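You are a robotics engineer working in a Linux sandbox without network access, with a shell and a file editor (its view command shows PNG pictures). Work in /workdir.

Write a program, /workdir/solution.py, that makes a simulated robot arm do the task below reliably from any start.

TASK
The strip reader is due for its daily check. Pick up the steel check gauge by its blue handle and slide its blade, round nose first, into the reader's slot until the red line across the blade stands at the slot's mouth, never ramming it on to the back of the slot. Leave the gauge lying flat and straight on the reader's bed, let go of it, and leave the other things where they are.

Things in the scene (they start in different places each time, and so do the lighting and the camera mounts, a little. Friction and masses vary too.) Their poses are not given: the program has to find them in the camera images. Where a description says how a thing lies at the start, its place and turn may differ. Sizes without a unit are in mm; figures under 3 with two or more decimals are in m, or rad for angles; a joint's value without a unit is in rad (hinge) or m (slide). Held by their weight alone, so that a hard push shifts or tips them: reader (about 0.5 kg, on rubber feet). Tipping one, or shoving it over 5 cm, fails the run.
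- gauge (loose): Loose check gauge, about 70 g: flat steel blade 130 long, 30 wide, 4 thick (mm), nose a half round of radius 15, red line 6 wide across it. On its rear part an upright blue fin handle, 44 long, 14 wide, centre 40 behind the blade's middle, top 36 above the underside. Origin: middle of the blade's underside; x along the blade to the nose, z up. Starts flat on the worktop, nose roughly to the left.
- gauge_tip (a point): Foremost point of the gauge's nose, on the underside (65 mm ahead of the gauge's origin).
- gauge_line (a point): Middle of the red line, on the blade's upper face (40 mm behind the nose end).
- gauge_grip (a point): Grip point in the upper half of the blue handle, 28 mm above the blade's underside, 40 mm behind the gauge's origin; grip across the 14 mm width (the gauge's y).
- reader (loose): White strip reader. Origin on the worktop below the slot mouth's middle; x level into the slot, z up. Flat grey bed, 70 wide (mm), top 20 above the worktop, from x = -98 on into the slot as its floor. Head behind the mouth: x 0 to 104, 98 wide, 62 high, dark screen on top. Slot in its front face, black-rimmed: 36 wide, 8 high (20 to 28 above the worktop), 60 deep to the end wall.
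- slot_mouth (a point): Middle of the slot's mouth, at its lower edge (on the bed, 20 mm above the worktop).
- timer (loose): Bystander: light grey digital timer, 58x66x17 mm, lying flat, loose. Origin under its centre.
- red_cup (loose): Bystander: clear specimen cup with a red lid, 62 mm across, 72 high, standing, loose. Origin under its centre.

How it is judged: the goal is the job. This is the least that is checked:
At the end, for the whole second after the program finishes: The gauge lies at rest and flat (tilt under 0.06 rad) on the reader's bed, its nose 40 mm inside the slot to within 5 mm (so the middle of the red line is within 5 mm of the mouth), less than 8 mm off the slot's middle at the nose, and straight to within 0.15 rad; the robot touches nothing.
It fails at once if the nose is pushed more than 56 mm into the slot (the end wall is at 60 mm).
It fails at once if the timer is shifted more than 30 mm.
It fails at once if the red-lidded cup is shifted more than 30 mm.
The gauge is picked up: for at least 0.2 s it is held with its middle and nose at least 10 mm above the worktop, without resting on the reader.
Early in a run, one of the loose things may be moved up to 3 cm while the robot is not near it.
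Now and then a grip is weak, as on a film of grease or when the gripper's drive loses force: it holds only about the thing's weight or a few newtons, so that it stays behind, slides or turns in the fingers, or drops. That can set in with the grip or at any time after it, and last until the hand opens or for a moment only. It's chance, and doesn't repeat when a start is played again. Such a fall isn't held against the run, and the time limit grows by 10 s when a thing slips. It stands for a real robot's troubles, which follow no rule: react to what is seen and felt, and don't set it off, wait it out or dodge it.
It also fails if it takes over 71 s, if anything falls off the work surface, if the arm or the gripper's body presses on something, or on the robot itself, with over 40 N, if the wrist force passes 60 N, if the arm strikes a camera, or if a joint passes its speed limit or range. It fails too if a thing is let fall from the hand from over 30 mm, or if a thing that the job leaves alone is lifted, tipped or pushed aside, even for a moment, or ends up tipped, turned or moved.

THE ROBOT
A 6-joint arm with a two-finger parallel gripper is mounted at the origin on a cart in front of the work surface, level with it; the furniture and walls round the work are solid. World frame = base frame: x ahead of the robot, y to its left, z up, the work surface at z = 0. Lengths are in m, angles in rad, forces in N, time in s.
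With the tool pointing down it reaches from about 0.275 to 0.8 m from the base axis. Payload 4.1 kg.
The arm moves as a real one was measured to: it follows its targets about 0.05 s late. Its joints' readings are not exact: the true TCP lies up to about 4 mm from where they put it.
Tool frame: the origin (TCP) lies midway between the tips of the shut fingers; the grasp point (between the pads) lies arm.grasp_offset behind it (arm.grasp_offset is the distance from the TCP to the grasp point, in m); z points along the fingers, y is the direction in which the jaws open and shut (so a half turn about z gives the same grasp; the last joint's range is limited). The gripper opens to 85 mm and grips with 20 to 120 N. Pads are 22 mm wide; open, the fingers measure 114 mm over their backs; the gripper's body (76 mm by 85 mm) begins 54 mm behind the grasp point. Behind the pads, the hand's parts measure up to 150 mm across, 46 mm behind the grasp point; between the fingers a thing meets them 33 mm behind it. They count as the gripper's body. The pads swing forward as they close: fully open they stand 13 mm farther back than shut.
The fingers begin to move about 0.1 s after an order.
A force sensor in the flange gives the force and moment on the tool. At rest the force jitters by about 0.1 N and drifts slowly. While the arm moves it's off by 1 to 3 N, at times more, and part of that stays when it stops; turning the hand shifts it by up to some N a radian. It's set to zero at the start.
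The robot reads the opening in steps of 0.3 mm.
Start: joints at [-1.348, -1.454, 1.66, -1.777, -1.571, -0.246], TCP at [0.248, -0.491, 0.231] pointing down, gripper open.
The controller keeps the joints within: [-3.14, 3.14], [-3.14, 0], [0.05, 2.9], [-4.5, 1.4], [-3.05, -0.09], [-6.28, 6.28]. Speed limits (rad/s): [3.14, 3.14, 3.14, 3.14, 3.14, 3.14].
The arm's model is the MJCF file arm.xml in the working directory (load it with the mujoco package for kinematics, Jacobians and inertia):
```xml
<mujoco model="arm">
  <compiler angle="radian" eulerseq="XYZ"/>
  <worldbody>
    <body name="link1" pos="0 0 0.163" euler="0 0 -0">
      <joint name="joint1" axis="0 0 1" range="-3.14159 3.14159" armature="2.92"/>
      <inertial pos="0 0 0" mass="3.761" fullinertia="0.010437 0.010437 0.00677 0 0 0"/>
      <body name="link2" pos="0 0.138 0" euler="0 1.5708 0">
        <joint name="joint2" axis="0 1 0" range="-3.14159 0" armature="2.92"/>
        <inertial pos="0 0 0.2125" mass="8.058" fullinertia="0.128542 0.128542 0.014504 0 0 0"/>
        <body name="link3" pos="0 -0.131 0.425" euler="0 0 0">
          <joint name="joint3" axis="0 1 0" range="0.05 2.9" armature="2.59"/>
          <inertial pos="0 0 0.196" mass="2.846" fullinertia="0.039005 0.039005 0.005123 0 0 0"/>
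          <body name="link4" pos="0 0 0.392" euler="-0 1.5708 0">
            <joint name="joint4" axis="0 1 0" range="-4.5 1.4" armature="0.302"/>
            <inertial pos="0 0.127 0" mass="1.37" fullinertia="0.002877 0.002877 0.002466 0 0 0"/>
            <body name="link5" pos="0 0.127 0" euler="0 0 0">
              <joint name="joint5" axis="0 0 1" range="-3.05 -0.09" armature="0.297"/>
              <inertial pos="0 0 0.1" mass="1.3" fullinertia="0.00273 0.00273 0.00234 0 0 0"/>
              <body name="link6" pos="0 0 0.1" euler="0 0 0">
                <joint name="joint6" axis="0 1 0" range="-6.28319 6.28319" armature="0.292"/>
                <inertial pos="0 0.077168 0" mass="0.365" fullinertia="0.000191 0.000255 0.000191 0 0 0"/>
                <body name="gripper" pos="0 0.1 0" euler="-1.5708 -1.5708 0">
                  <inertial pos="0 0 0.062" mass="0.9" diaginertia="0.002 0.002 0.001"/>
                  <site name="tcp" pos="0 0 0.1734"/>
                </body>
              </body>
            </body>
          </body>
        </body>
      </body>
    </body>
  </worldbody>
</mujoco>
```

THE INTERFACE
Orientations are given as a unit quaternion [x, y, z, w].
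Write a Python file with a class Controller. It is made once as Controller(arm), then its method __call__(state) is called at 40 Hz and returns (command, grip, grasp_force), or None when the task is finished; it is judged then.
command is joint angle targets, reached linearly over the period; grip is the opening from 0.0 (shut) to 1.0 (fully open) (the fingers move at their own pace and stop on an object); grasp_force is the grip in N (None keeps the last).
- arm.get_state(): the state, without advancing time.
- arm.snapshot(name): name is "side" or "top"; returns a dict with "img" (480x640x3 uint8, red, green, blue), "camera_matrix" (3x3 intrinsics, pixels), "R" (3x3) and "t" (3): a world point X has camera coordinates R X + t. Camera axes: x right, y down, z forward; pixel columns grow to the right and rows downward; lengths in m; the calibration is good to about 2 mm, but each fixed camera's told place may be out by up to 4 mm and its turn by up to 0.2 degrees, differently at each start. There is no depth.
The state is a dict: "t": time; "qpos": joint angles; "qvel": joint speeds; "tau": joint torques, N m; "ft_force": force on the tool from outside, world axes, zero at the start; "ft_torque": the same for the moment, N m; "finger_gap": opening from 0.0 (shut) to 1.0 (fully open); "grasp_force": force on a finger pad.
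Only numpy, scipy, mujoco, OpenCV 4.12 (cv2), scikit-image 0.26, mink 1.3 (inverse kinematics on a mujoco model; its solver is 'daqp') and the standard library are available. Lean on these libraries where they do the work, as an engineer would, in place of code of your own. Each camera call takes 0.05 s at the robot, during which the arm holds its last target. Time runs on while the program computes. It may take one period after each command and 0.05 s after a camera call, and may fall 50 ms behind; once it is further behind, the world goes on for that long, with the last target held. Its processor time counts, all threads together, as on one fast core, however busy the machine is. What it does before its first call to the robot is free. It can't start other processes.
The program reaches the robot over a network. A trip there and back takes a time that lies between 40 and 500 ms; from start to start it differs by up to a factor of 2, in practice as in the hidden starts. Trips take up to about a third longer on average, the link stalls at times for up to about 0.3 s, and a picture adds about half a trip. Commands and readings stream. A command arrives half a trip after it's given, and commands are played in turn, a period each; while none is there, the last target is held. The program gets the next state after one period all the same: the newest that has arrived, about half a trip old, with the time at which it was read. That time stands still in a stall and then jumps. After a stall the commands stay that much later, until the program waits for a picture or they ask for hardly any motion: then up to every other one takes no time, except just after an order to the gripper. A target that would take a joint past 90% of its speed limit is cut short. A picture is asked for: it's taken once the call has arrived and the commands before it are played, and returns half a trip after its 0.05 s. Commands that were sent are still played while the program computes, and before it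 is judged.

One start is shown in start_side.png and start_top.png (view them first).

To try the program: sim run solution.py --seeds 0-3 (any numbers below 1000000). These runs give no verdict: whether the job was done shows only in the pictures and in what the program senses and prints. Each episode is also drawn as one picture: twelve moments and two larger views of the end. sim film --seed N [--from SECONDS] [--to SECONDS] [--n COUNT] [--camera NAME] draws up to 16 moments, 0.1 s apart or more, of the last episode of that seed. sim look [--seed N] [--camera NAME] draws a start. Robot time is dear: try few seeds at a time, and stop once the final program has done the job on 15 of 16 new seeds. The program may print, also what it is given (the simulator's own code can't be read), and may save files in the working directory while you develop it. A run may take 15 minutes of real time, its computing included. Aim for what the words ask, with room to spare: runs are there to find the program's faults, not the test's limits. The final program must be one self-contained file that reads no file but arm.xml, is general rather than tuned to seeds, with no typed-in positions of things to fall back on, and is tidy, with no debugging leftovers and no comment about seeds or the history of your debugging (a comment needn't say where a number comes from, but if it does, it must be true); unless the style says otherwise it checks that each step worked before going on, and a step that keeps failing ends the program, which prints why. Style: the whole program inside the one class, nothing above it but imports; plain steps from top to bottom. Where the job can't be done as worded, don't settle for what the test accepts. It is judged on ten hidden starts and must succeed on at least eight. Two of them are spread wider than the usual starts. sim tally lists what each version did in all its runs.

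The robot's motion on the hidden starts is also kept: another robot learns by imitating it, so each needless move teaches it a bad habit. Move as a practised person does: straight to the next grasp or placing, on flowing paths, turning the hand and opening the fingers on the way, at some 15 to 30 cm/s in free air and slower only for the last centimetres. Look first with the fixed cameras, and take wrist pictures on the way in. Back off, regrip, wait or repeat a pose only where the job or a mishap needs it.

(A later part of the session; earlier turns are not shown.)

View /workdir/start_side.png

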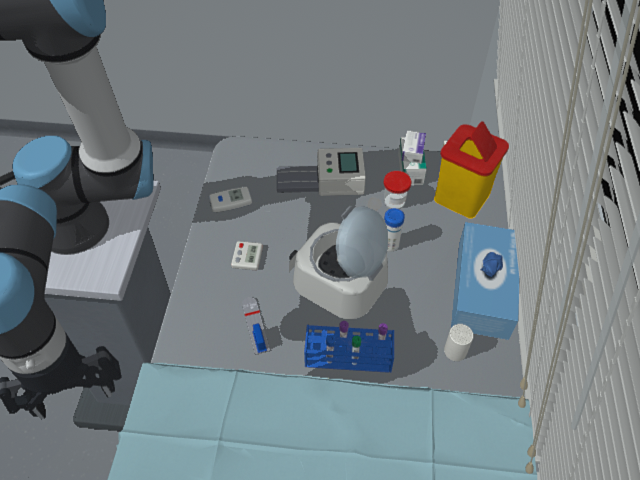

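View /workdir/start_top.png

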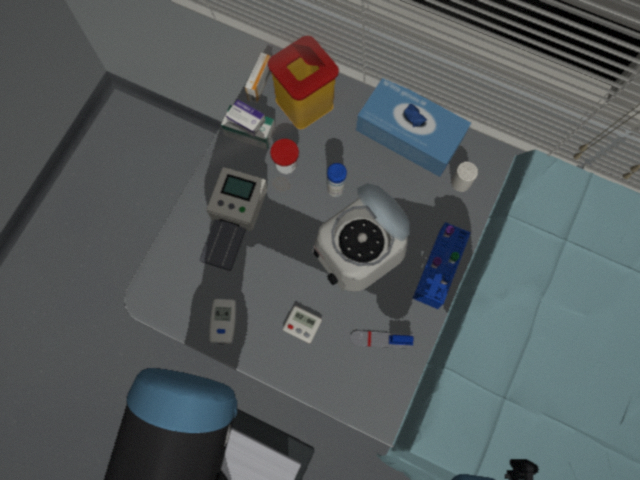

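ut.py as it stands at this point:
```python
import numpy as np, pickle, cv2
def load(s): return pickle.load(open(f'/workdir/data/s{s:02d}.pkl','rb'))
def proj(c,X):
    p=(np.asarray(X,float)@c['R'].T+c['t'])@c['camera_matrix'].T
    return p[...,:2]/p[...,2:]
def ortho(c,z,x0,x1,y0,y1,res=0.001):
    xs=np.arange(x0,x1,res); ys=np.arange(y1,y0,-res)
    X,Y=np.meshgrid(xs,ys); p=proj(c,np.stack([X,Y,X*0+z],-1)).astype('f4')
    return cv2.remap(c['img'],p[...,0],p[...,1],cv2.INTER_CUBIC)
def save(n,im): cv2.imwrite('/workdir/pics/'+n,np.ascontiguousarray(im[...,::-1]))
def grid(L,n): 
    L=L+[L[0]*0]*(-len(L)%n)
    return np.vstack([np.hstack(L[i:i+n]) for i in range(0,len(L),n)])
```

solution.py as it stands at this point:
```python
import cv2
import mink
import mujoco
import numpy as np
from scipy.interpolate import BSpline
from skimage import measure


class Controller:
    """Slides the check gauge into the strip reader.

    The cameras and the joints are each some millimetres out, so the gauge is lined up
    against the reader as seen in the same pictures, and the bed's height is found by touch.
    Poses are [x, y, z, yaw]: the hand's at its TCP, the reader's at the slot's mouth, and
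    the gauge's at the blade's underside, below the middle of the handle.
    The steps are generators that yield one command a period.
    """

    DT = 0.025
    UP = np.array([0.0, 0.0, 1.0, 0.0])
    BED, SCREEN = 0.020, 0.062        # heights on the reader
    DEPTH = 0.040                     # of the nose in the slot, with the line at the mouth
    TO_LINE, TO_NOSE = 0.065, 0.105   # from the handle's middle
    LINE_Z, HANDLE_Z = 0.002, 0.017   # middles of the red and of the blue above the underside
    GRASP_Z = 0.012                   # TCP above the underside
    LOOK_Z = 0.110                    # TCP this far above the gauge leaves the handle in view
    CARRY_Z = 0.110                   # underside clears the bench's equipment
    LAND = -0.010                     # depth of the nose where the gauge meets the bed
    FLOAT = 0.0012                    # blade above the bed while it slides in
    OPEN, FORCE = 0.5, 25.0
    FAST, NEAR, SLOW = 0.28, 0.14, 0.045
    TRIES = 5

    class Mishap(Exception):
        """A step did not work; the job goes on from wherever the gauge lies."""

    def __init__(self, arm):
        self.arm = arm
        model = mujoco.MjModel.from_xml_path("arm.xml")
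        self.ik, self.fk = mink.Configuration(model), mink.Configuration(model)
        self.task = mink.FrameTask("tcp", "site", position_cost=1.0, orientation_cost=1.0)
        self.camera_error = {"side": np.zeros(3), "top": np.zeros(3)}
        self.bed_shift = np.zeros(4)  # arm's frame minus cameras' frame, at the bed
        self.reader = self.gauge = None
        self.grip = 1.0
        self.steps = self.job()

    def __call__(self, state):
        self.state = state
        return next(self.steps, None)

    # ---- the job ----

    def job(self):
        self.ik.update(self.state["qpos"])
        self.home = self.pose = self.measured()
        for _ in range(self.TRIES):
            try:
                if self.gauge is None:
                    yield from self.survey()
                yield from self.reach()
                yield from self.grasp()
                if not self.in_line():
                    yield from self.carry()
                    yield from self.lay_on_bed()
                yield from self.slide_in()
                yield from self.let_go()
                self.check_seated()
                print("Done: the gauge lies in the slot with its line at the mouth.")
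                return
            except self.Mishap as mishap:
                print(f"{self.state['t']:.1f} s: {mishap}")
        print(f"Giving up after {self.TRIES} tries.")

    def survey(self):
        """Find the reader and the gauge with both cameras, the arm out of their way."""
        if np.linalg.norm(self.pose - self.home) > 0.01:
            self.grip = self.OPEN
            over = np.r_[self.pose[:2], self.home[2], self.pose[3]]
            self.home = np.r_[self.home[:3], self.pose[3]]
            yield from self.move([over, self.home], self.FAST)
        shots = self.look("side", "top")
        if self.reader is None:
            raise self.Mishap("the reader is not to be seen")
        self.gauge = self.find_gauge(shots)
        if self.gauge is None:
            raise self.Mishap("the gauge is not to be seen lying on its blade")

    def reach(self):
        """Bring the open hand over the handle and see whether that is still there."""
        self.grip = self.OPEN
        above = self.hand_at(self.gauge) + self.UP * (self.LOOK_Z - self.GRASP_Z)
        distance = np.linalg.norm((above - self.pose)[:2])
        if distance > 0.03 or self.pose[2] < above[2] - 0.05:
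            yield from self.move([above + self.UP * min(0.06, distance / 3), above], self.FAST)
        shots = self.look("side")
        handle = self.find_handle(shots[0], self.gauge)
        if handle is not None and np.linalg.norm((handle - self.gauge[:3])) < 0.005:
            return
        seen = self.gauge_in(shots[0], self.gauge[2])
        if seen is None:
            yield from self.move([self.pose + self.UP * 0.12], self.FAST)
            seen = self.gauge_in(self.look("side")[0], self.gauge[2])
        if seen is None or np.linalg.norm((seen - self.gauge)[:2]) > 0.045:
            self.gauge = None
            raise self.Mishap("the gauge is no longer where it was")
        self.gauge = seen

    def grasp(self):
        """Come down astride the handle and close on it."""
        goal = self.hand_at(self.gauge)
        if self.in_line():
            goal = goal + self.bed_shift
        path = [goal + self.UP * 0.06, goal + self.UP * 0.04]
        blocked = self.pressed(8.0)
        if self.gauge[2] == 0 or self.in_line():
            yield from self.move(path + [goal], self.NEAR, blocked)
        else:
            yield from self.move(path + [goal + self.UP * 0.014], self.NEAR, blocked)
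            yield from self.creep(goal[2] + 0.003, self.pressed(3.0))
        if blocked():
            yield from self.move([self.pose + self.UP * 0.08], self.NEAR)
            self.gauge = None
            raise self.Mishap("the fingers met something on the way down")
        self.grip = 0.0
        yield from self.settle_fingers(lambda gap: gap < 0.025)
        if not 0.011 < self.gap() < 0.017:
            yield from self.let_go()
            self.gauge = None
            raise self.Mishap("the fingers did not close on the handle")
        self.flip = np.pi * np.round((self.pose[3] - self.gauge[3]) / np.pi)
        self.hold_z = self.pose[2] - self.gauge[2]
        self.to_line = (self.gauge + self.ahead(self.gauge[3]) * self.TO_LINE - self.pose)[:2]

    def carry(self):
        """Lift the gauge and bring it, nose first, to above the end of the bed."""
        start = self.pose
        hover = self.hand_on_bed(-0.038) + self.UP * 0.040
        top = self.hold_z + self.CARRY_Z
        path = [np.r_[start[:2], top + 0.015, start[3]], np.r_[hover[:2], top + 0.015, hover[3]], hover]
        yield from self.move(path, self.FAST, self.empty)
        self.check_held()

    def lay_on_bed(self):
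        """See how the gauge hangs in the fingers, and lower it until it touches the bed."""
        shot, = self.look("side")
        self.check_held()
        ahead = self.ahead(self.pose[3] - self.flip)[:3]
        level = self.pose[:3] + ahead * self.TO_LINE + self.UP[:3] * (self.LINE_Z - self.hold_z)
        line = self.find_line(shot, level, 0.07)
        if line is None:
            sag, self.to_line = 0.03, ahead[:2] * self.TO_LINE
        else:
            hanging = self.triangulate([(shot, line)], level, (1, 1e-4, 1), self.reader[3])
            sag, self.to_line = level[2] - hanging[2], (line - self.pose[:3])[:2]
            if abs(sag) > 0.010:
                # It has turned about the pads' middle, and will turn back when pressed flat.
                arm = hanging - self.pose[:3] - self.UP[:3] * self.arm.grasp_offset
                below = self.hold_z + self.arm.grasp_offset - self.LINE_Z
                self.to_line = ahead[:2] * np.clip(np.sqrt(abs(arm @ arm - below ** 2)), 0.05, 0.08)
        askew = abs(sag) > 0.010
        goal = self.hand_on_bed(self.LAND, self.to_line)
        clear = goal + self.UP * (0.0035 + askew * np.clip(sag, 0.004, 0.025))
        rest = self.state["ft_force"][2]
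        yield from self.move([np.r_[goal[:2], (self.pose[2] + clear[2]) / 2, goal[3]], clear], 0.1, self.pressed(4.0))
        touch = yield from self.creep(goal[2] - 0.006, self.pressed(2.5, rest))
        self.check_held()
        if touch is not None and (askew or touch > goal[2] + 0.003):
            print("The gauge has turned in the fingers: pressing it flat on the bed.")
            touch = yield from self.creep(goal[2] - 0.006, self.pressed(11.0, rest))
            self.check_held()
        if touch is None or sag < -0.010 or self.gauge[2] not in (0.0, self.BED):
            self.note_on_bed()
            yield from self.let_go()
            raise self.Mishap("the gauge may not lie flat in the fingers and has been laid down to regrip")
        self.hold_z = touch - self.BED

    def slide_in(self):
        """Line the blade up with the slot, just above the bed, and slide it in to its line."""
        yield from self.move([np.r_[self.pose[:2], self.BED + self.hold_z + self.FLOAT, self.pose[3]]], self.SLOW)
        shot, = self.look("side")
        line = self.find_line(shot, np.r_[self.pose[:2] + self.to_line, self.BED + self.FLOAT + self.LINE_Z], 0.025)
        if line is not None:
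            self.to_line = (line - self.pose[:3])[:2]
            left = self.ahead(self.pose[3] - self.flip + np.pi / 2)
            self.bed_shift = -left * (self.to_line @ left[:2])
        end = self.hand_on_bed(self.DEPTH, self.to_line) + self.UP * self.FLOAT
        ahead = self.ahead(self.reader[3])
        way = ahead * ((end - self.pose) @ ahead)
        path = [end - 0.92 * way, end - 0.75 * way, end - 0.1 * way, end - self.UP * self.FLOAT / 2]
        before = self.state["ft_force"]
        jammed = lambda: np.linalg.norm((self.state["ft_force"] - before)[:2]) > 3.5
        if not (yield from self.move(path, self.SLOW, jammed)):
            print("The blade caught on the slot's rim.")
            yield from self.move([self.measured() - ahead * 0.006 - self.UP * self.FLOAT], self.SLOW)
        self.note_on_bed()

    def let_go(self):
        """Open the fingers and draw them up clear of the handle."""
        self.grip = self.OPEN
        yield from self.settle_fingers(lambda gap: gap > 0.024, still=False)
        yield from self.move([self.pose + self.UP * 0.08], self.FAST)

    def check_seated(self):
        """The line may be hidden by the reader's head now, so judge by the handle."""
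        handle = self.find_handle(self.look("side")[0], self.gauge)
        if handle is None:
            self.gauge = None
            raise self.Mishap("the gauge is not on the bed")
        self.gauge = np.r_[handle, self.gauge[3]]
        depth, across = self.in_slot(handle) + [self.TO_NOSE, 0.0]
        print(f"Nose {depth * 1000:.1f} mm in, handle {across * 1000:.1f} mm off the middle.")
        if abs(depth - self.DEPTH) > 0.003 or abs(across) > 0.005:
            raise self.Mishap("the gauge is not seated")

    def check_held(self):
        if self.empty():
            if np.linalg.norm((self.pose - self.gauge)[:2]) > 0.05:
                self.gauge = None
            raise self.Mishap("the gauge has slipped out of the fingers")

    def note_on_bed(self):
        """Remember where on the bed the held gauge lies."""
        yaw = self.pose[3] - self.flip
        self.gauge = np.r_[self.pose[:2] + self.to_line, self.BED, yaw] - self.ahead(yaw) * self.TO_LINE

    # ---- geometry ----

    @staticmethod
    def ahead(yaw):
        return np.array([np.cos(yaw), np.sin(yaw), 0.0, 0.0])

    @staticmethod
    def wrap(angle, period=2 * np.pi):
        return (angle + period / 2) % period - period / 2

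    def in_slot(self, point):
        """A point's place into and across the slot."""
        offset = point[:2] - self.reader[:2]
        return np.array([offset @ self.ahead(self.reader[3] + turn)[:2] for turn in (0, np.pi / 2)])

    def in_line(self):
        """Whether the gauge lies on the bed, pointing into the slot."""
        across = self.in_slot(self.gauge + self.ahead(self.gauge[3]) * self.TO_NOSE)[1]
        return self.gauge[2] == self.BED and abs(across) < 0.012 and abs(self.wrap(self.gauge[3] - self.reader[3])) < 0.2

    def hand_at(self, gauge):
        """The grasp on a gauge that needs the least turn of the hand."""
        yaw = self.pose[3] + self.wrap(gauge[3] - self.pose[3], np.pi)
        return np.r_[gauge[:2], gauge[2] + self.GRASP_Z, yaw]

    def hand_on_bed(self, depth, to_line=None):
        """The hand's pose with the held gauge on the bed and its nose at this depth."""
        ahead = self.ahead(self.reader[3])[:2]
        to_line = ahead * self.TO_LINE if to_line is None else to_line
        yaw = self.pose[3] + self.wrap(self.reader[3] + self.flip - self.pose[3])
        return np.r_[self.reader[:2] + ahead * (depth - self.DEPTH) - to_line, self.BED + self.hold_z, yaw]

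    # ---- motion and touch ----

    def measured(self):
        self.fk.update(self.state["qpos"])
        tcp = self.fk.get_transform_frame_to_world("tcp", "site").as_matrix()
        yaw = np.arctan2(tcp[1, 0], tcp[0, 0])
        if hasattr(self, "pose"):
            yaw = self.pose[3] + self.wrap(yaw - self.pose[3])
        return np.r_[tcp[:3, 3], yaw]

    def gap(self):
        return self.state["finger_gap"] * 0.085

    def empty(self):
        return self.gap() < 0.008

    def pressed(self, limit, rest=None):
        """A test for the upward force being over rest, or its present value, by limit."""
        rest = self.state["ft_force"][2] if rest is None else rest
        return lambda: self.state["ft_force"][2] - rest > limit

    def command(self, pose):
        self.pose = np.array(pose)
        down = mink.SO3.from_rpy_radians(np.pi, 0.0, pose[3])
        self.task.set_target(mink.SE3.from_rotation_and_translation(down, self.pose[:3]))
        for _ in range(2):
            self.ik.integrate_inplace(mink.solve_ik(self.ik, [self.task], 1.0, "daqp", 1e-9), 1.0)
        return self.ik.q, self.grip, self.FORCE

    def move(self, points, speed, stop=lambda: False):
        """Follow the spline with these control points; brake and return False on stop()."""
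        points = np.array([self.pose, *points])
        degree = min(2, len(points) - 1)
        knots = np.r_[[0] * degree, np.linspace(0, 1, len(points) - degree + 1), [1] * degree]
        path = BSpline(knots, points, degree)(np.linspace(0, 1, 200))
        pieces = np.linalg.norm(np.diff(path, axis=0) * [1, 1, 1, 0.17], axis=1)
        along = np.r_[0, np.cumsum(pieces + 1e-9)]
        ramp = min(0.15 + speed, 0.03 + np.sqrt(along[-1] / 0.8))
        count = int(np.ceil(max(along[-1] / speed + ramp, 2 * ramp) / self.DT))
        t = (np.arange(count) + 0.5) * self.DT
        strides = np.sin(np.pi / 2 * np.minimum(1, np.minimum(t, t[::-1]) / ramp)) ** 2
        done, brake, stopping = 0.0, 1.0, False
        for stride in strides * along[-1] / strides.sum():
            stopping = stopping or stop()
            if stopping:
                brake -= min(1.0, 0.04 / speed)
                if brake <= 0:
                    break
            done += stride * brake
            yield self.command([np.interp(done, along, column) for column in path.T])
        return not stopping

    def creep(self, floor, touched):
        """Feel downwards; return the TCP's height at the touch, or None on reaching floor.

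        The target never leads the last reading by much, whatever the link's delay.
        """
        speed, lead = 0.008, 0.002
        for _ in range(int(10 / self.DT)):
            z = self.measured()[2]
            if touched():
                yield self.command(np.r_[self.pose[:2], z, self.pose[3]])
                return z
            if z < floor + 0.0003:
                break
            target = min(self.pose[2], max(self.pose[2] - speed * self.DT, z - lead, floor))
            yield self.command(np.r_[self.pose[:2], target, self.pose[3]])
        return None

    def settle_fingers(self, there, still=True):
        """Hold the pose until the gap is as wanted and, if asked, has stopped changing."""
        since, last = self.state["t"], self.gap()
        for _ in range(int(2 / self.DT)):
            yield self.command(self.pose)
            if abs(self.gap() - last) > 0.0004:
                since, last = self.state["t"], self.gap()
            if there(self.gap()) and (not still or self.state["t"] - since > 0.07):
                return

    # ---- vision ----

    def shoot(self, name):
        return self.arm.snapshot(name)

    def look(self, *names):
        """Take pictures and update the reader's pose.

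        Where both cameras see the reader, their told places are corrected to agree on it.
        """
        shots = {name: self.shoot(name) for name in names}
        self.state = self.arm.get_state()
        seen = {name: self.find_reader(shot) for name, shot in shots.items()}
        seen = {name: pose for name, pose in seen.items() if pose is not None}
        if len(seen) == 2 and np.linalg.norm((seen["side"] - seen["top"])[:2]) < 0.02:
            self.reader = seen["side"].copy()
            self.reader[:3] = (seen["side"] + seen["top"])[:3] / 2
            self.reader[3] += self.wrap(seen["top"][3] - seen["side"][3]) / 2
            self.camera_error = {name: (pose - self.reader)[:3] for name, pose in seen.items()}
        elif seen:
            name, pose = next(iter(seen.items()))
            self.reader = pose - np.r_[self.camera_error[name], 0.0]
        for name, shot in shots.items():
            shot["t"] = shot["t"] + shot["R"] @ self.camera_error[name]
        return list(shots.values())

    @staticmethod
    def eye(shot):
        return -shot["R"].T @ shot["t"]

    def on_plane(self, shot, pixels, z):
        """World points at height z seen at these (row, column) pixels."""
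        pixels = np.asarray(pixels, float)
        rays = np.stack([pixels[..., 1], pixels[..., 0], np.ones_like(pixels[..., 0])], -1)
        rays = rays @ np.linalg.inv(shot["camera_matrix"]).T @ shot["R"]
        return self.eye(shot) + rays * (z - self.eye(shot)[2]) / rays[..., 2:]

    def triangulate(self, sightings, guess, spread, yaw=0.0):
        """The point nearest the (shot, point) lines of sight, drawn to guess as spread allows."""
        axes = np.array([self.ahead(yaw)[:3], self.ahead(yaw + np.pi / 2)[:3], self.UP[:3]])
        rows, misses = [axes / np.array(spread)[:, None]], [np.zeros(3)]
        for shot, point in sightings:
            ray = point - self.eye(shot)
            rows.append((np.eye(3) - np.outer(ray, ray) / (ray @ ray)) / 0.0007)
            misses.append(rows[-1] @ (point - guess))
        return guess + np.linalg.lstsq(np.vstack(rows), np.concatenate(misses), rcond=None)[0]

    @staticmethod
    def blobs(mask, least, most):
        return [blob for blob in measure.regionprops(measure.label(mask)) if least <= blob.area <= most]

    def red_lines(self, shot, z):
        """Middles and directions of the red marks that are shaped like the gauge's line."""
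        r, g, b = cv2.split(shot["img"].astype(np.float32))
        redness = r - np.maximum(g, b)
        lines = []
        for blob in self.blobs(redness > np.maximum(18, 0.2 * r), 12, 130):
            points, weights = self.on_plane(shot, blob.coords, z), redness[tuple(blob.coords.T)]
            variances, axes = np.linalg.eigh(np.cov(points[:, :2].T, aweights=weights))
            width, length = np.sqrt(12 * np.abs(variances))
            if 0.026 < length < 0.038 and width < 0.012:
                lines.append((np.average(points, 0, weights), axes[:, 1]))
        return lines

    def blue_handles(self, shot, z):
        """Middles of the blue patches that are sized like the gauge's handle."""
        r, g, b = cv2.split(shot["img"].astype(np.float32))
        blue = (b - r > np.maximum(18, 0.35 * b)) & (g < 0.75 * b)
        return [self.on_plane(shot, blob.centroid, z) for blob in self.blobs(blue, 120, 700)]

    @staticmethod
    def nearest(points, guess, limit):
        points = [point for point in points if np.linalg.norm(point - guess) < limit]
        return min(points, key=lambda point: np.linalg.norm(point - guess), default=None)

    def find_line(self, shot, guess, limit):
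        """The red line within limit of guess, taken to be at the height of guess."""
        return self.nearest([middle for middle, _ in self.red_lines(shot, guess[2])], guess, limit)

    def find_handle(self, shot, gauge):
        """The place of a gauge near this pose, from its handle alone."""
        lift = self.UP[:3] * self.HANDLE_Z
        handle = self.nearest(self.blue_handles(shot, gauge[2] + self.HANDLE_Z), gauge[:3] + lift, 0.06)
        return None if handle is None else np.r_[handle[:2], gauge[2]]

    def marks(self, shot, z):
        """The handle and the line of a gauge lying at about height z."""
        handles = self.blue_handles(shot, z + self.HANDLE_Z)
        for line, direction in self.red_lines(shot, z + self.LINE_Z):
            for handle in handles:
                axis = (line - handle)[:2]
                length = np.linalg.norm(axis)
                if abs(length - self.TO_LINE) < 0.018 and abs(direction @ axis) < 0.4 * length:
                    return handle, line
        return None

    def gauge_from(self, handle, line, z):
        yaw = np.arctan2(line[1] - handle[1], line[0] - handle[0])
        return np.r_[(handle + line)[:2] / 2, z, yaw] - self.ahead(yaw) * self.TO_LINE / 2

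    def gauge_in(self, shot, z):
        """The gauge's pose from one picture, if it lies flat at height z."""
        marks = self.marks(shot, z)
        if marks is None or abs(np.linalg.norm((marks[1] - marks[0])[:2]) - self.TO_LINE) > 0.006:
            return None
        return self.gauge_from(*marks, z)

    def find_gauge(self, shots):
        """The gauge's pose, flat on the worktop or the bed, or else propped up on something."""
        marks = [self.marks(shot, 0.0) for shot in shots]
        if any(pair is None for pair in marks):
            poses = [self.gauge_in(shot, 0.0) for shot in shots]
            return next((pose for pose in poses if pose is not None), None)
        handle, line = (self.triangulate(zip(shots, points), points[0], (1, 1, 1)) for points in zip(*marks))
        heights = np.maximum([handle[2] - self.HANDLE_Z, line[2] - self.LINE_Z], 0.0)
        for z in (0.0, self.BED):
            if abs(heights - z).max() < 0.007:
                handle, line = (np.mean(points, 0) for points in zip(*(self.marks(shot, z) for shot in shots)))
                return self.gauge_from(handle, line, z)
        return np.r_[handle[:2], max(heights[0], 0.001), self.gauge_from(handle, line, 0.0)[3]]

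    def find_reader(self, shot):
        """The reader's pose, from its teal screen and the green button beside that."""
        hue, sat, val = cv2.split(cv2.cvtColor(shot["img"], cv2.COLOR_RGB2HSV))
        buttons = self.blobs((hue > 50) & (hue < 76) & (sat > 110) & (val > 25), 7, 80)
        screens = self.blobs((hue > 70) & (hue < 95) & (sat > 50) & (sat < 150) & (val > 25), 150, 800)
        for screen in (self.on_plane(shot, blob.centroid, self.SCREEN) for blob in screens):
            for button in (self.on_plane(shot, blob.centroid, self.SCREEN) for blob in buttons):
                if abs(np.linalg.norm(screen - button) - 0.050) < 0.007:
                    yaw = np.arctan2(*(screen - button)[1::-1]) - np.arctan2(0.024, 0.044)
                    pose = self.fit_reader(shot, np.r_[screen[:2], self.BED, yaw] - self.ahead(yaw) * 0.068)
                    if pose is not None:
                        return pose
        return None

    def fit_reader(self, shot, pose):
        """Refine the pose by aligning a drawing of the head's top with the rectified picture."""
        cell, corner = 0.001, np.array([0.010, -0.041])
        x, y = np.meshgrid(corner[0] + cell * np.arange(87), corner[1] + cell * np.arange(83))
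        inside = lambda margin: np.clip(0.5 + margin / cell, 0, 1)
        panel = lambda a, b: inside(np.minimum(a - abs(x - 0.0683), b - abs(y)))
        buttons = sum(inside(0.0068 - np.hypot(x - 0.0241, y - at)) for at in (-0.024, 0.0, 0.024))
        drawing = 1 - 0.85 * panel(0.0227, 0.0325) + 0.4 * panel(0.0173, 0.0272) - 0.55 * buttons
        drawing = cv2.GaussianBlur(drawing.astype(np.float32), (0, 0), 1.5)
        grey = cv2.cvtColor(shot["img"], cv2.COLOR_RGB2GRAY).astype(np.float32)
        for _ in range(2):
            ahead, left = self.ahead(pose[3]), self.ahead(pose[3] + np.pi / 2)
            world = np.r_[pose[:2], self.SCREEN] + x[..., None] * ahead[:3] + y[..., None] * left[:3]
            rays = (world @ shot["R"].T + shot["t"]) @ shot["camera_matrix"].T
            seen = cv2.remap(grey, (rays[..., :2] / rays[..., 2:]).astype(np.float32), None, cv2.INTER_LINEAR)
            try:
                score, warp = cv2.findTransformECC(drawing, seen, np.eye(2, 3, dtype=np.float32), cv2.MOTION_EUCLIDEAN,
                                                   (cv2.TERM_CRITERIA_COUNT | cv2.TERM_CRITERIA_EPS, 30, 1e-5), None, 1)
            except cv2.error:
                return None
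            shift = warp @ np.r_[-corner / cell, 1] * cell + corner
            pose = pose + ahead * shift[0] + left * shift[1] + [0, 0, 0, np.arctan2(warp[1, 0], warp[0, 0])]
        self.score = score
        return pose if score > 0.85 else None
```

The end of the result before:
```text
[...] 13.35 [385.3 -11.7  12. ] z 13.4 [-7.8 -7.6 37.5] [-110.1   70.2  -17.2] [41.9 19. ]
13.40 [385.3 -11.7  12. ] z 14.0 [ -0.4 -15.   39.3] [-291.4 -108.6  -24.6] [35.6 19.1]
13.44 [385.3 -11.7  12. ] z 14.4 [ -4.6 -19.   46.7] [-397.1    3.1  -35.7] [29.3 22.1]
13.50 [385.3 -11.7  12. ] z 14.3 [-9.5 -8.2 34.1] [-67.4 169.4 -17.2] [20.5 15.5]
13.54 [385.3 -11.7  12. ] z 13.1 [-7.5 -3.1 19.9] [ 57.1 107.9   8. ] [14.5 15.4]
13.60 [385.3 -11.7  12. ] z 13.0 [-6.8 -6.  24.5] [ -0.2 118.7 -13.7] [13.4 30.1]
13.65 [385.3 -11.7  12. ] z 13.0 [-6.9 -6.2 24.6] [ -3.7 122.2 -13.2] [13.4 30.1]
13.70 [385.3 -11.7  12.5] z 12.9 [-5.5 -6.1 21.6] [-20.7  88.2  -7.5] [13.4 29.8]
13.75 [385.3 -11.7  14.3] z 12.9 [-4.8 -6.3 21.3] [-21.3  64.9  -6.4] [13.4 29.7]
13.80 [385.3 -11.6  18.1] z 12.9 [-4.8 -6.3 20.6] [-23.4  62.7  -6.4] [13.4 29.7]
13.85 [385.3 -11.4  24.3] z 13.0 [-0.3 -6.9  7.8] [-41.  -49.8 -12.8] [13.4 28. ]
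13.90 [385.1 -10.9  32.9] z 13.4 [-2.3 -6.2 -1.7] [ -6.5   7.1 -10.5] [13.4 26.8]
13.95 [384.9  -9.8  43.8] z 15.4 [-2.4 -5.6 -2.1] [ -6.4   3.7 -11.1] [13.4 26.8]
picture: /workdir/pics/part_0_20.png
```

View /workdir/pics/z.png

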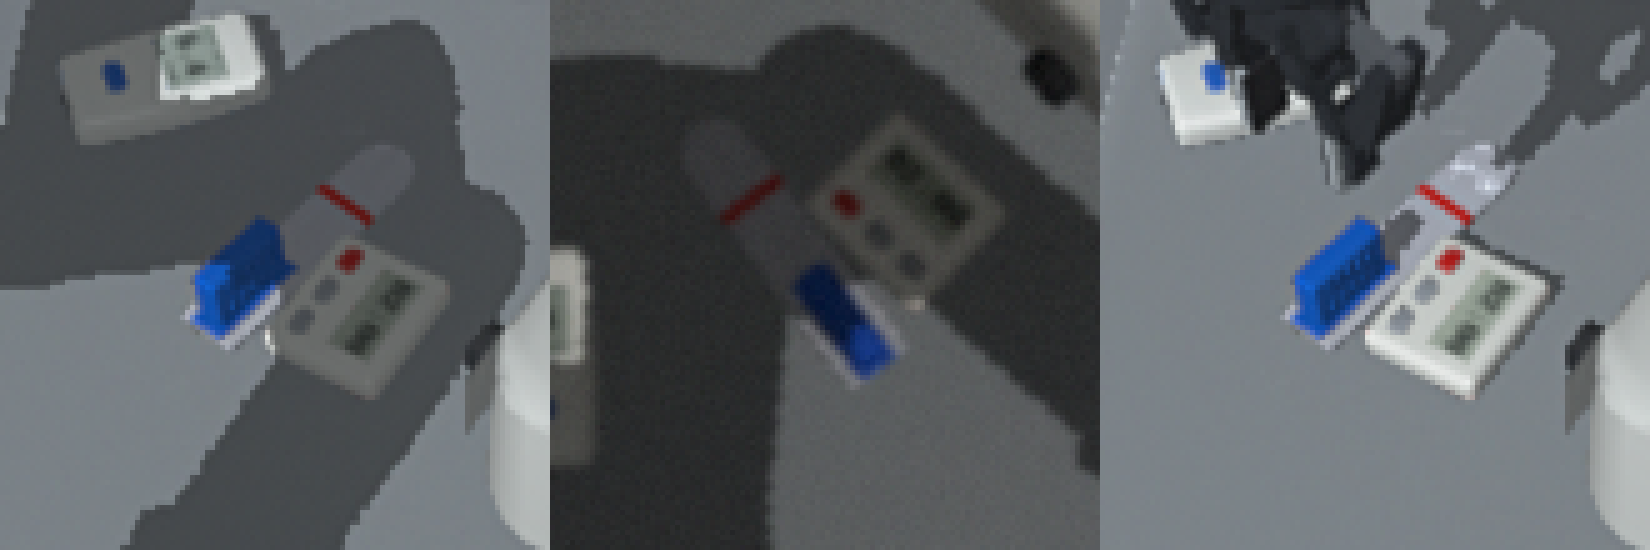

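```bash
cd /workdir; python - <<'E'
from ut import *
import glob
from solution import Controller
np.set_printoptions(precision=1, suppress=True, linewidth=200)
C=Controller(None); L=[]
for f in sorted(glob.glob('data/run*.pkl')):
    log,S=pickle.load(open(f,'rb')); o=[]; R=[]
    for c in S:
        if 'name' in c and c['name']=='side':
            C.score=0; r=C.find_reader(c); o.append('%.2f'%C.score)
            if r is not None and c['time']>1: R.append(r)
            if 0<C.score<.97:
                u,v=proj(c,np.r_[R[-1][:2] if R else [.55,.22],.05]+[.04,0,0]).astype(int); L.append(cv2.resize(c['img'][v-40:v+40,u-40:u+40],None,fx=3,fy=3))
    print(f,o,np.ptp(R,axis=0)*1000)
if L: save('z.png',grid(L,6))
print(len(L))
E
```

```text
data/run0.pkl ['0.99', '0.99', '0.99', '0.99', '0.99'] [0.  0.  0.  0.2]
data/run1.pkl ['0.99', '0.99', '0.99', '0.99', '0.99'] [0.  0.  0.  0.3]
data/run10.pkl ['0.99', '0.99', '0.99', '0.99', '0.99'] [0.  0.  0.  0.3]
data/run11.pkl ['0.99', '0.99', '0.99', '0.99', '0.99'] [0.  0.  0.  0.4]
data/run12.pkl ['0.99', '0.99', '0.99', '0.99', '0.99'] [0.  0.  0.  0.1]
data/run2.pkl ['0.98', '0.98', '0.98', '0.98', '0.98'] [0.  0.  0.  0.4]
data/run20.pkl ['0.99', '0.82', '0.99', '0.69', '0.99', '0.99', '0.99'] [0.  0.1 0.  0.8]
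data/run21.pkl ['0.99', '0.99', '0.99', '0.99', '0.99', '0.99', '0.99'] [21.2  1.   0.   1.1]
data/run22.pkl ['0.99', '0.99', '0.99', '0.99', '0.99', '0.99'] [0.  0.  0.  0.1]
data/run23.pkl ['0.99', '0.00', '0.99', '0.64', '0.98', '0.97', '0.96'] [0.1 0.2 0.  3.3]
data/run3.pkl ['0.99', '0.99', '0.99', '0.99', '0.99'] [0.  0.  0.  0.2]
data/run4.pkl ['0.98', '0.00', '0.98', '0.98', '0.98', '0.98'] [0.  0.  0.  0.4]
data/run5.pkl ['0.98', '0.98', '0.98', '0.98', '0.98', '0.98'] [0.  0.  0.  0.1]
data/run6.pkl ['0.98', '0.98', '0.98', '0.98', '0.98'] [0.  0.  0.  0.1]
data/run7.pkl ['0.99', '0.99', '0.99', '0.99', '0.99'] [0.  0.  0.  0.1]
data/run8.pkl ['0.99', '0.99', '0.99', '0.99', '0.99'] [0.  0.  0.  0.2]
data/run9.pkl ['0.99', '0.99', '0.99', '0.99', '0.99'] [0.  0.  0.  0.4]
5
```

View /workdir/pics/z.png

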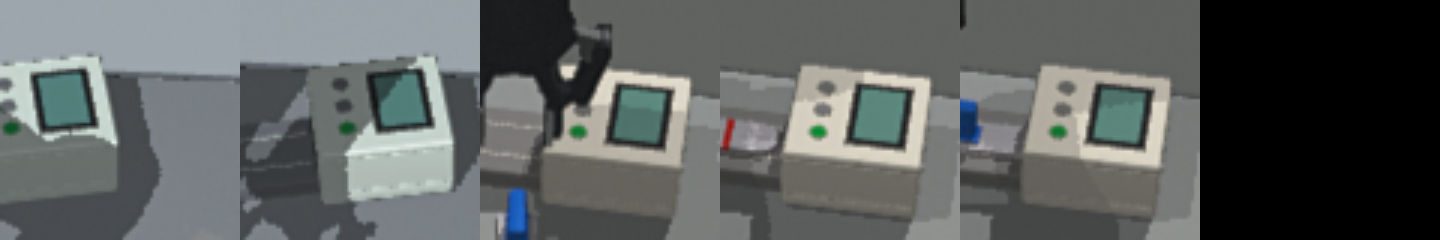

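```bash
cd /workdir; python - <<'E'
s=open('solution.py').read()
a=s.index("    DT = 0.025"); b=s.index("    # ---- geometry")
s=s[:a]+'''    DT = 0.025
    UP = np.array([0.0, 0.0, 1.0, 0.0])
    BED, SCREEN = 0.020, 0.062        # heights on the reader
    DEPTH = 0.040                     # of the nose in the slot, with the line at the mouth
    TO_LINE, TO_NOSE = 0.065, 0.105   # from the handle's middle
    LINE_Z, HANDLE_Z = 0.002, 0.017   # middles of the red and of the blue above the underside
    GRASP_Z = 0.017                   # TCP above the underside: fingertips level with the timer's top
    LOOK_Z = 0.110                    # TCP this far above the gauge leaves the handle in view
    CARRY_Z = 0.115                   # the underside clears the bench's equipment
    LAND = -0.010                     # depth of the nose where the gauge meets the bed
    FLOAT = 0.0012                    # blade above the bed while it slides in
    OPEN, FORCE = 0.5, 25.0
    FAST, NEAR, SLOW = 0.28, 0.14, 0.045
    TRIES = 6

    class Mishap(Exception):
        """A step did not work; the job goes on from wherever the gauge lies."""

    def __init__(self, arm):
        self.arm = arm
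        model = mujoco.MjModel.from_xml_path("arm.xml")
        self.ik, self.fk = mink.Configuration(model), mink.Configuration(model)
        self.task = mink.FrameTask("tcp", "site", position_cost=1.0, orientation_cost=1.0)
        self.camera_error = {"side": np.zeros(3), "top": np.zeros(3)}
        self.bed_shift = np.zeros(4)  # arm's frame minus cameras' frame, across the bed
        self.pose = np.zeros(4)       # the hand's last target
        self.grip = 1.0
        self.reader = self.gauge = None
        self.surveys = 0
        self.dropped = False          # a dropped gauge may lie on or against other things
        self.flip = 0.0               # hand's yaw minus the held gauge's
        self.hold_z = self.GRASP_Z    # TCP above the held gauge's underside
        self.to_line = np.zeros(2)    # from the TCP to the held gauge's line, as the cameras see it
        self.steps = self.job()

    def __call__(self, state):
        self.state = state
        return next(self.steps, None)

    # ---- the job ----

    def job(self):
        self.ik.update(self.state["qpos"])
        self.home = self.pose = self.measured()
        for _ in range(self.TRIES):
            try:
                if self.gauge is None:
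                    yield from self.survey()
                yield from self.reach()
                yield from self.grasp()
                if not self.in_line():
                    yield from self.carry()
                    yield from self.lay_on_bed()
                yield from self.slide_in()
                yield from self.let_go()
                self.check_seated()
                print("Done: the gauge lies in the slot with its line at the mouth.")
                return
            except self.Mishap as mishap:
                print(f"{self.state['t']:.1f} s: {mishap}")
        print(f"Giving up after {self.TRIES} tries.")

    def survey(self):
        """Find the reader and the gauge with both cameras, the arm out of their way."""
        if np.linalg.norm((self.pose - self.home)[:3]) > 0.01:
            self.grip = self.OPEN
            over = np.r_[self.pose[:2], self.home[2], self.pose[3]]
            yield from self.move([over, np.r_[self.home[:3], self.pose[3]]], self.FAST)
        shots = self.look("side", "top")
        self.surveys += 1
        if self.reader is None:
            raise self.Mishap("the reader is not to be seen")
        toppled = self.find_toppled(shots) if self.dropped else None
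        if toppled is not None:
            yield from self.set_upright(*toppled)
            raise self.Mishap("the gauge lay on its side and has been tipped back on to its blade")
        self.gauge = self.find_gauge(shots)
        if self.gauge is None:
            raise self.Mishap("the gauge is not to be seen")

    def reach(self):
        """Bring the open hand over the handle and see whether that is still there."""
        self.grip = self.OPEN
        above = self.hand_at(self.gauge) + self.UP * (self.LOOK_Z - self.GRASP_Z)
        distance = np.linalg.norm((above - self.pose)[:2])
        if distance > 0.03:
            yield from self.move([above + self.UP * min(0.06, distance / 3), above], self.FAST)
        seen = self.find_again()
        if seen is None and self.surveys == 1:
            yield from self.move([self.pose + self.UP * 0.12], self.FAST)
            seen = self.find_again()
            if seen is None:
                self.gauge = None
                raise self.Mishap("the gauge is no longer to be seen where it was")
        if seen is not None:
            self.gauge = seen

    def grasp(self):
        """Come down astride the handle and close on it."""
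        goal = self.hand_at(self.gauge) + self.bed_shift * self.in_line()
        path = [goal + self.UP * 0.055, goal + self.UP * 0.035]
        if self.in_line() or (self.gauge[2] == 0 and not self.dropped):
            clear = yield from self.move(path + [goal], self.NEAR, self.pressed(8.0))
        else:
            yield from self.move(path + [goal + self.UP * 0.012], self.NEAR, self.pressed(8.0))
            touch = yield from self.creep(goal[2], self.pressed(3.0))
            clear = touch is None or touch < goal[2] + 0.006
            if touch is not None:
                yield from self.move([self.pose + self.UP * 0.004], self.SLOW)
        if clear:
            self.grip = 0.0
            yield from self.await_fingers(lambda gap: gap < 0.025, still=0.07)
        if not 0.011 < self.gap() < 0.017:
            yield from self.let_go()
            self.gauge = None
            raise self.Mishap("the fingers did not get hold of the handle")
        self.flip = np.pi * np.round((self.pose[3] - self.gauge[3]) / np.pi)
        self.hold_z = self.pose[2] - self.gauge[2]
        self.to_line = (self.gauge + self.ahead(self.gauge[3]) * self.TO_LINE - self.pose)[:2]

    def carry(self):
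        """Lift the gauge and bring it, nose first, to above the end of the bed."""
        self.to_line = self.ahead(self.reader[3])[:2] * self.TO_LINE
        hover = self.hand_on_bed(-0.040) + self.UP * 0.070
        over = [np.r_[pose[:2], self.hold_z + self.CARRY_Z, pose[3]] for pose in (self.pose, hover)]
        yield from self.move(over + [hover], self.FAST, self.empty)
        self.check_held()

    def lay_on_bed(self):
        """See how the gauge hangs in the fingers, and lower it until it lies on the bed."""
        droop = self.see_droop()
        self.check_held()
        rest = self.state["ft_force"][2]
        flat = self.hand_on_bed(self.LAND)
        if droop > 0:
            # Land the nose, then swing the hand down about it so that the blade turns flat again.
            flat = self.hand_on_bed(2 * self.LAND)
            nose = complex(self.TO_NOSE, -self.hold_z - self.arm.grasp_offset)
            swings = nose * (1 - np.exp(-1j * np.linspace(droop + 0.1, 0.06, 5)))
            path = [flat + self.ahead(self.reader[3]) * swing.real + self.UP * swing.imag for swing in swings]
            yield from self.move(path, self.SLOW, self.pressed(12.0))
        else:
            path = [flat + self.UP * 0.025, flat + self.UP * 0.0035]
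            yield from self.move(path, self.NEAR, self.pressed(4.0))
        touch = yield from self.creep(flat[2] - 0.006, self.pressed(2.5, rest))
        if touch is not None and (droop > 0 or touch > flat[2] + 0.003):
            print("The gauge has turned in the fingers: pressing it flat on the bed.")
            touch = yield from self.creep(flat[2] - 0.006, self.pressed(11.0, rest))
        self.check_held()
        if touch is None or droop < 0 or self.gauge[2] not in (0.0, self.BED):
            self.note_on_bed()
            yield from self.let_go()
            raise self.Mishap("the gauge may not lie flat in the fingers and has been laid down to regrip")
        self.hold_z = touch - self.BED

    def see_droop(self):
        """Update to_line; return the angle by which the nose has sunk in the fingers, or 0 if slight."""
        shot, = self.look("side")
        ahead = self.ahead(self.pose[3] - self.flip)[:3]
        pads = self.pose[:3] + self.UP[:3] * self.arm.grasp_offset
        below = self.hold_z + self.arm.grasp_offset - self.LINE_Z
        level = pads + ahead * self.TO_LINE - self.UP[:3] * below
        line = self.find_line(shot, level, 0.12)
        if line is None:
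            return 0.3
        # The fingers keep the gauge in their middle plane: follow the line of sight on to that.
        ray, left = line - self.eye(shot), np.cross(self.UP[:3], ahead)
        arm = line + ray * ((pads - line) @ left) / (ray @ left) - pads
        if abs(arm[2] + below) < 0.010:
            self.to_line = (line - self.pose[:3])[:2]
            return 0.0
        along = np.clip(np.sqrt(abs(arm @ arm - below ** 2)), 0.055, 0.080)
        self.to_line = ahead[:2] * along
        return np.arctan2(-arm[2], arm @ ahead) - np.arctan2(below, along)

    def slide_in(self):
        """Line the blade up with the slot, just above the bed, and slide it in to its line."""
        yield from self.move([np.r_[self.pose[:2], self.BED + self.hold_z + self.FLOAT, self.pose[3]]], self.SLOW)
        shot, = self.look("side")
        line = self.find_line(shot, np.r_[self.pose[:2] + self.to_line, self.BED + self.FLOAT + self.LINE_Z], 0.03)
        if line is not None:
            self.to_line = (line - self.pose[:3])[:2]
            left = self.ahead(self.pose[3] - self.flip + np.pi / 2)
            self.bed_shift = -left * (self.to_line @ left[:2])
        end = self.hand_on_bed(self.DEPTH) + self.UP * self.FLOAT
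        ahead = self.ahead(self.reader[3])
        way = ahead * ((end - self.pose) @ ahead)
        path = [end - 0.92 * way, end - 0.75 * way, end - 0.1 * way, end - self.UP * self.FLOAT / 2]
        before = self.state["ft_force"]
        jammed = lambda: np.linalg.norm((self.state["ft_force"] - before)[:2]) > 3.5
        if not (yield from self.move(path, self.SLOW, jammed)):
            print("The blade caught on the slot's rim.")
            yield from self.move([self.measured() - ahead * 0.006 - self.UP * self.FLOAT], self.SLOW)
        self.note_on_bed()

    def let_go(self):
        """Open the fingers and draw them up clear of the handle."""
        self.grip = self.OPEN
        yield from self.await_fingers(lambda gap: gap > 0.024, still=0.0)
        yield from self.move([self.pose + self.UP * 0.075], self.FAST)

    def set_upright(self, blade, towards):
        """Tip a gauge that lies on its side back on to its blade, by a nudge at the blade's upper edge."""
        self.grip = 0.0
        push = self.ahead(towards)
        start = self.hand_at(np.r_[blade[:2], 0.0, towards + np.pi / 2]) + self.UP * 0.006 - push * 0.028
        yield from self.move([start + self.UP * 0.15, start + self.UP * 0.03], self.FAST)
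        if (yield from self.move([start, start + push * 0.01, start + push * 0.042], self.SLOW, self.pressed(5.0))):
            yield from self.move([self.pose + self.UP * 0.03], self.NEAR)

    def check_held(self):
        if self.empty():
            self.dropped = True
            self.gauge = self.find_again()
            raise self.Mishap("the gauge has slipped out of the fingers")

    def check_seated(self):
        """The line may be hidden by the reader's head now, so judge by the handle."""
        handle = self.find_handle(self.look("side")[0])
        if handle is None:
            self.gauge, self.dropped = None, True
            raise self.Mishap("the gauge is not on the bed")
        self.gauge = np.r_[handle, self.gauge[3]]
        depth, across = self.in_slot(handle) + [self.TO_NOSE, 0.0]
        print(f"Nose {depth * 1000:.1f} mm in, handle {across * 1000:.1f} mm off the middle.")
        if abs(across) > 0.012 or depth < self.LAND:
            self.gauge, self.dropped = None, True
            raise self.Mishap("the gauge lies askew")
        if abs(depth - self.DEPTH) > 0.003 or abs(across) > 0.006:
            raise self.Mishap("the gauge is not seated")

    def note_on_bed(self):
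        """Remember where on the bed the held gauge lies."""
        yaw = self.pose[3] - self.flip
        self.gauge = np.r_[self.pose[:2] + self.to_line, self.BED, yaw] - self.ahead(yaw) * self.TO_LINE

'''+s[b:]
s=s.replace("def hand_on_bed(self, depth, to_line=None):","def hand_on_bed(self, depth):").replace("        to_line = ahead * self.TO_LINE if to_line is None else to_line\n","").replace("(depth - self.DEPTH) - to_line","(depth - self.DEPTH) - self.to_line")
s=s.replace('''        yaw = np.arctan2(tcp[1, 0], tcp[0, 0])
        if hasattr(self, "pose"):
            yaw = self.pose[3] + self.wrap(yaw - self.pose[3])
''','''        yaw = self.pose[3] + self.wrap(np.arctan2(tcp[1, 0], tcp[0, 0]) - self.pose[3])
''')
s=s.replace('''    def settle_fingers(self, there, still=True):
        """Hold the pose until the gap is as wanted and, if asked, has stopped changing."""''','''    def await_fingers(self, there, still):
        """Hold the pose until the gap is as wanted and has not changed for the time still."""''').replace('(not still or self.state["t"] - since > 0.07)','self.state["t"] - since >= still')
a=s.index("    def triangulate"); b=s.index("    @staticmethod\n    def blobs")
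s=s[:a]+'''    def triangulate(self, shots, points):
        """Where the cameras' lines of sight through these points meet, and by how much they miss."""
        eyes = [self.eye(shot) for shot in shots]
        rays = [point - eye for point, eye in zip(points, eyes)]
        lengths = np.linalg.lstsq(np.c_[rays[0], -rays[1]], eyes[1] - eyes[0], rcond=None)[0]
        ends = [eye + ray * length for eye, ray, length in zip(eyes, rays, lengths)]
        return np.mean(ends, 0), np.linalg.norm(ends[0] - ends[1])

'''+s[b:]
a=s.index("    def red_lines"); b=s.index("    def find_reader")
s=s[:a]+'''    def patches(self, shot, colour, z):
        """The small red, or handle-sized blue, patches taken as lying at height z.

        Each is given as its middle, long direction, width and length.
        """
        r, g, b = cv2.split(shot["img"].astype(np.float32))
        if colour == "red":
            weight = r - np.maximum(g, b)
            blobs = self.blobs(weight > np.maximum(18, 0.2 * r), 5, 130)
        else:
            weight = np.ones_like(b)
            blobs = self.blobs((b - r > np.maximum(18, 0.35 * b)) & (g < 0.75 * b), 100, 700)
        found = []
        for blob in blobs:
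            points, weights = self.on_plane(shot, blob.coords, z), weight[tuple(blob.coords.T)]
            variances, axes = np.linalg.eigh(np.cov(points[:, :2].T, aweights=weights))
            found.append((np.average(points, 0, weights), axes[:, 1], *np.sqrt(12 * np.abs(variances))))
        return found

    def red_lines(self, shot, z):
        """Middles and directions of the red patches that are shaped like the gauge's line."""
        return [(middle, direction) for middle, direction, width, length in self.patches(shot, "red", z)
                if 0.024 < length < 0.040 and width < 0.013]

    @staticmethod
    def nearest(found, guess, limit):
        points = [point for point, *_ in found if np.linalg.norm(point - guess) < limit]
        return min(points, key=lambda point: np.linalg.norm(point - guess), default=None)

    def find_line(self, shot, guess, limit):
        """The red line within limit of guess, taken to be at the height of guess."""
        return self.nearest(self.red_lines(shot, guess[2]), guess, limit)

    def find_handle(self, shot):
        """The gauge's place near where it was last known, from its handle alone."""
        guess = self.gauge[:3] + self.UP[:3] * self.HANDLE_Z
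        handle = self.nearest(self.patches(shot, "blue", guess[2]), guess, 0.06)
        return None if handle is None else np.r_[handle[:2], self.gauge[2]]

    def marks(self, shot, z):
        """The handle and the line of a gauge lying at about height z."""
        handles = self.patches(shot, "blue", z + self.HANDLE_Z)
        for line, direction in self.red_lines(shot, z + self.LINE_Z):
            for handle, *_ in handles:
                axis = (line - handle)[:2]
                length = np.linalg.norm(axis)
                if abs(length - self.TO_LINE) < 0.018 and abs(direction @ axis) < 0.4 * length:
                    return handle, line
        return None

    def gauge_from(self, handle, line, z):
        yaw = np.arctan2(line[1] - handle[1], line[0] - handle[0])
        return np.r_[(handle + line)[:2] / 2, z, yaw] - self.ahead(yaw) * self.TO_LINE / 2

    def gauge_in(self, shot, z):
        """The gauge's pose from one picture, if it lies flat at height z."""
        marks = self.marks(shot, z)
        if marks is None or abs(np.linalg.norm((marks[1] - marks[0])[:2]) - self.TO_LINE) > 0.006:
            return None
        return self.gauge_from(*marks, z)

    def find_again(self):
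        """The gauge's pose from a new side picture, if it lies at or near its last known place."""
        shot, = self.look("side")
        handle = self.find_handle(shot)
        seen = self.gauge_in(shot, self.gauge[2])
        if handle is not None and np.linalg.norm(handle - self.gauge[:3]) < 0.005:
            if seen is None or abs(self.wrap(seen[3] - self.gauge[3])) < 0.15:
                return self.gauge
        return seen if seen is not None and np.linalg.norm((seen - self.gauge)[:2]) < 0.05 else None

    def find_gauge(self, shots):
        """The gauge's pose, flat on the worktop or the bed, or else propped up on something."""
        marks = [self.marks(shot, 0.0) for shot in shots]
        if any(pair is None for pair in marks):
            poses = [self.gauge_in(shot, 0.0) for shot in shots[::-1]]
            return next((pose for pose in poses if pose is not None), None)
        handle, line = (self.triangulate(shots, points)[0] for points in zip(*marks))
        heights = np.maximum([handle[2] - self.HANDLE_Z, line[2] - self.LINE_Z], 0.0)
        for z in (0.0, self.BED):
            if abs(heights - z).max() < 0.007:
                flat = [pair for pair in (self.marks(shot, z) for shot in shots) if pair is not None]
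                return self.gauge_from(*np.mean(flat or marks, 0), z)
        return np.r_[handle[:2], max(heights[0], 0.001), self.gauge_from(handle, line, 0.0)[3]]

    def find_toppled(self, shots):
        """For a gauge on its side: a point of the blade before the handle, and the heading to tip it in."""
        reds = [[middle for middle, _, width, _ in self.patches(shot, "red", 0.015) if width < 0.011] for shot in shots]
        lines = [self.triangulate(shots, (side, top)) for side in reds[0] for top in reds[1]]
        for handle, axis, width, _ in self.patches(shots[1], "blue", 0.015):
            for line in (point for point, miss in lines if miss < 0.005 and 0.008 < point[2] < 0.024):
                offset = (line - handle)[:2]
                along = axis * (offset @ axis)
                aside = offset - along
                if width > 0.022 and abs(np.linalg.norm(along) - self.TO_LINE) < 0.01 and 0.010 < np.linalg.norm(aside) < 0.032:
                    return line[:2] - 0.25 * along, np.arctan2(aside[1], aside[0])
        return None

'''+s[b:]
a=s.index("        drawing = cv2.GaussianBlur(drawing"); b=s.index("        for _ in range(2):\n            ahead, left")
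s=s[:a]+'''        drawing = cv2.GaussianBlur(drawing.astype(np.float32), (0, 0), 1.5)
        # Keeping only the edges of the log brightness leaves little of a shadow.
        edges = lambda image: difference_of_gaussians(np.log(image), 1.0, 3.0).astype(np.float32)
        grey = cv2.cvtColor(shot["img"], cv2.COLOR_RGB2GRAY).astype(np.float32) + 5
'''+s[b:]
s=s.replace("cv2.findTransformECC(drawing, seen, np.eye(2, 3, dtype=np.float32), cv2.MOTION_EUCLIDEAN,\n                                                   (cv2.TERM_CRITERIA_COUNT | cv2.TERM_CRITERIA_EPS, 30, 1e-5), None, 1)","cv2.findTransformECC(\n                    edges(drawing), edges(seen), np.eye(2, 3, dtype=np.float32), cv2.MOTION_EUCLIDEAN,\n                    (cv2.TERM_CRITERIA_COUNT | cv2.TERM_CRITERIA_EPS, 30, 1e-5), None, 1)")
s=s.replace("from skimage import measure","from skimage import measure\nfrom skimage.filters import difference_of_gaussians").replace("score > 0.85","score > 0.75")
import shutil; shutil.copy('solution.py','old.py')
open('solution.py','w').write(s)
E
python - <<'E'
from ut import *
import glob, old, time
from solution import Controller
np.set_printoptions(precision=1, suppress=True, linewidth=200)
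C=Controller(None); O=old.Controller(None)
for f in ['data/run20.pkl','data/run23.pkl']:
    log,S=pickle.load(open(f,'rb'))
    for c in S:
        C.score=0; r=C.find_reader(c); print(c['name'],'%.2f'%C.score,r if r is None else r*1000)
rng=np.random.default_rng(0); D=[];E=[];Sc=[]
for s in range(16):
    d=load(s)
    D.append([(C.find_reader(d[n])-O.find_reader(d[n]))*1000 for n in('side','top')])
    c=d['side']; r0=C.find_reader(c); u,v=proj(c,(r0+C.ahead(r0[3])*.05)[:3]+[0,0,.042])
    for k in range(6):
        a=rng.uniform(0,6.28); Y,X=np.mgrid[:480,:640]; m=(X-u)*np.cos(a)+(Y-v)*np.sin(a)>rng.uniform(-15,15)
        r=C.find_reader(dict(c,img=(c['img']*np.where(m,.45,1)[...,None]).astype('u1'))); Sc.append(C.score)
        E.append(np.full(4,np.nan) if r is None else (r-r0)*1000)
print(np.mean(D,0),np.std(D,0)); print('shadow',np.nanmax(np.abs(E),0),np.nanstd(E,0),np.isnan(E)[:,0].sum(),np.sort(Sc)[:5]*100)
class A:
    def snapshot(s,n): return dict(s.d[n])
    def get_state(s): return {}
for s in range(16):
    a=A(); a.d=load(s); C=Controller(a); t=time.time(); sh=C.look('side','top'); print(s,C.find_gauge(sh)*1000,C.find_toppled(sh),round(time.time()-t,2))
log,S=pickle.load(open('data/run22.pkl','rb'))
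a=A(); a.d={c['name']:c for c in S[-2:]}; C=Controller(a); sh=C.look('side','top'); np.set_printoptions(precision=3); print(C.find_toppled(sh),C.find_gauge(sh))
for x in sh: print([p for k in('red','blue') for p in C.patches(x,k,.015) if p[0][0]<.5 and p[0][0]>.3])
E
```

```text
side 0.95 [477.2 215.3  20.  212.7]
top 0.97 [474.3 217.5  20.  212.4]
side 0.94 [477.2 215.4  20.  212.4]
side 0.95 [477.2 215.4  20.  212.5]
top 0.97 [474.3 217.5  20.  212.4]
side 0.93 [477.2 215.4  20.  212.9]
side 0.95 [477.2 215.3  20.  212.8]
side 0.95 [477.2 215.4  20.  212.4]
side 0.95 [477.2 215.4  20.  212.8]
side 0.96 [510.2 244.9  20.    8.9]
top 0.97 [516.4 241.4  20.    3.7]
side 0.00 None
side 0.96 [496.6 235.5  20.    8.2]
top 0.96 [502.5 232.1  20.    2.3]
side 0.83 [496.6 235.5  20.    7.4]
side 0.96 [496.5 235.5  20.    8. ]
side 0.96 [496.6 235.5  20.    8.9]
side 0.96 [496.5 235.6  20.    7.9]
[[ 0.   0.3  0.  -0.3]
 [ 0.1  0.1  0.  -0.4]] [[0.  0.1 0.  1.2]
 [0.  0.1 0.  0.8]]
shadow [0.2 0.4 0.  5.6] [0.  0.1 0.  1.6] 0 [87.8 88.9 88.9 89.2 89.2]
0 [430.9 -13.8   0.  857.9] None 0.2
1 [  410.6   -66.8     0.  -1035.3] None 0.25
2 [ 473.7   25.4    0.  1937.6] None 0.17
3 [ 434.6   79.4    0.  -640.3] None 0.26
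4 [ 501.9   45.8    0.  2230.9] None 0.31
5 [ 458.4 -249.     0.  3141.3] None 0.25
6 [ 438.8 -161.5    0.  1505.6] None 0.34
7 [423.3 -93.8   0.  995.4] None 0.18
8 [ 384.6 -200.7    0.   905.3] None 0.33
9 [ 462.2 -195.8    0.  1864.1] None 0.25
10 [  525.5    94.8     0.  -2622.2] None 0.24
11 [ 398.5 -247.7    0.  1428.5] None 0.24
12 [431.3  54.7   0.  529.9] None 0.23
13 [499.2  74.3   0.  186.5] None 0.21
14 [ 404.9 -208.5    0.  1306.5] None 0.31
15 [  465.4  -200.1     0.  -1875.4] None 0.19
(array([0.478, 0.038]), np.float64(-2.5447197474040966)) None
[(array([0.487, 0.029, 0.015]), array([0.119, 0.993]), np.float64(0.005056318537960168), np.float64(0.031596276044352035)), (array([0.362, 0.011, 0.015]), array([0.162, 0.987]), np.float64(0.00809840742006419), np.float64(0.012025521718205564)), (array([0.469, 0.087, 0.015]), array([-0.597,  0.802]), np.float64(0.02228612812262225), np.float64(0.049349925299789106))]
[(array([0.488, 0.026, 0.015]), array([-0.826, -0.563]), np.float64(0.006654939774978269), np.float64(0.017439094627215372)), (array([0.362, 0.011, 0.015]), array([0.09 , 0.996]), np.float64(0.00807472797609795), np.float64(0.011294122779291246)), (array([0.467, 0.09 , 0.015]), array([-0.562,  0.827]), np.float64(0.024879669236444045), np.float64(0.04449462359377818))]
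```

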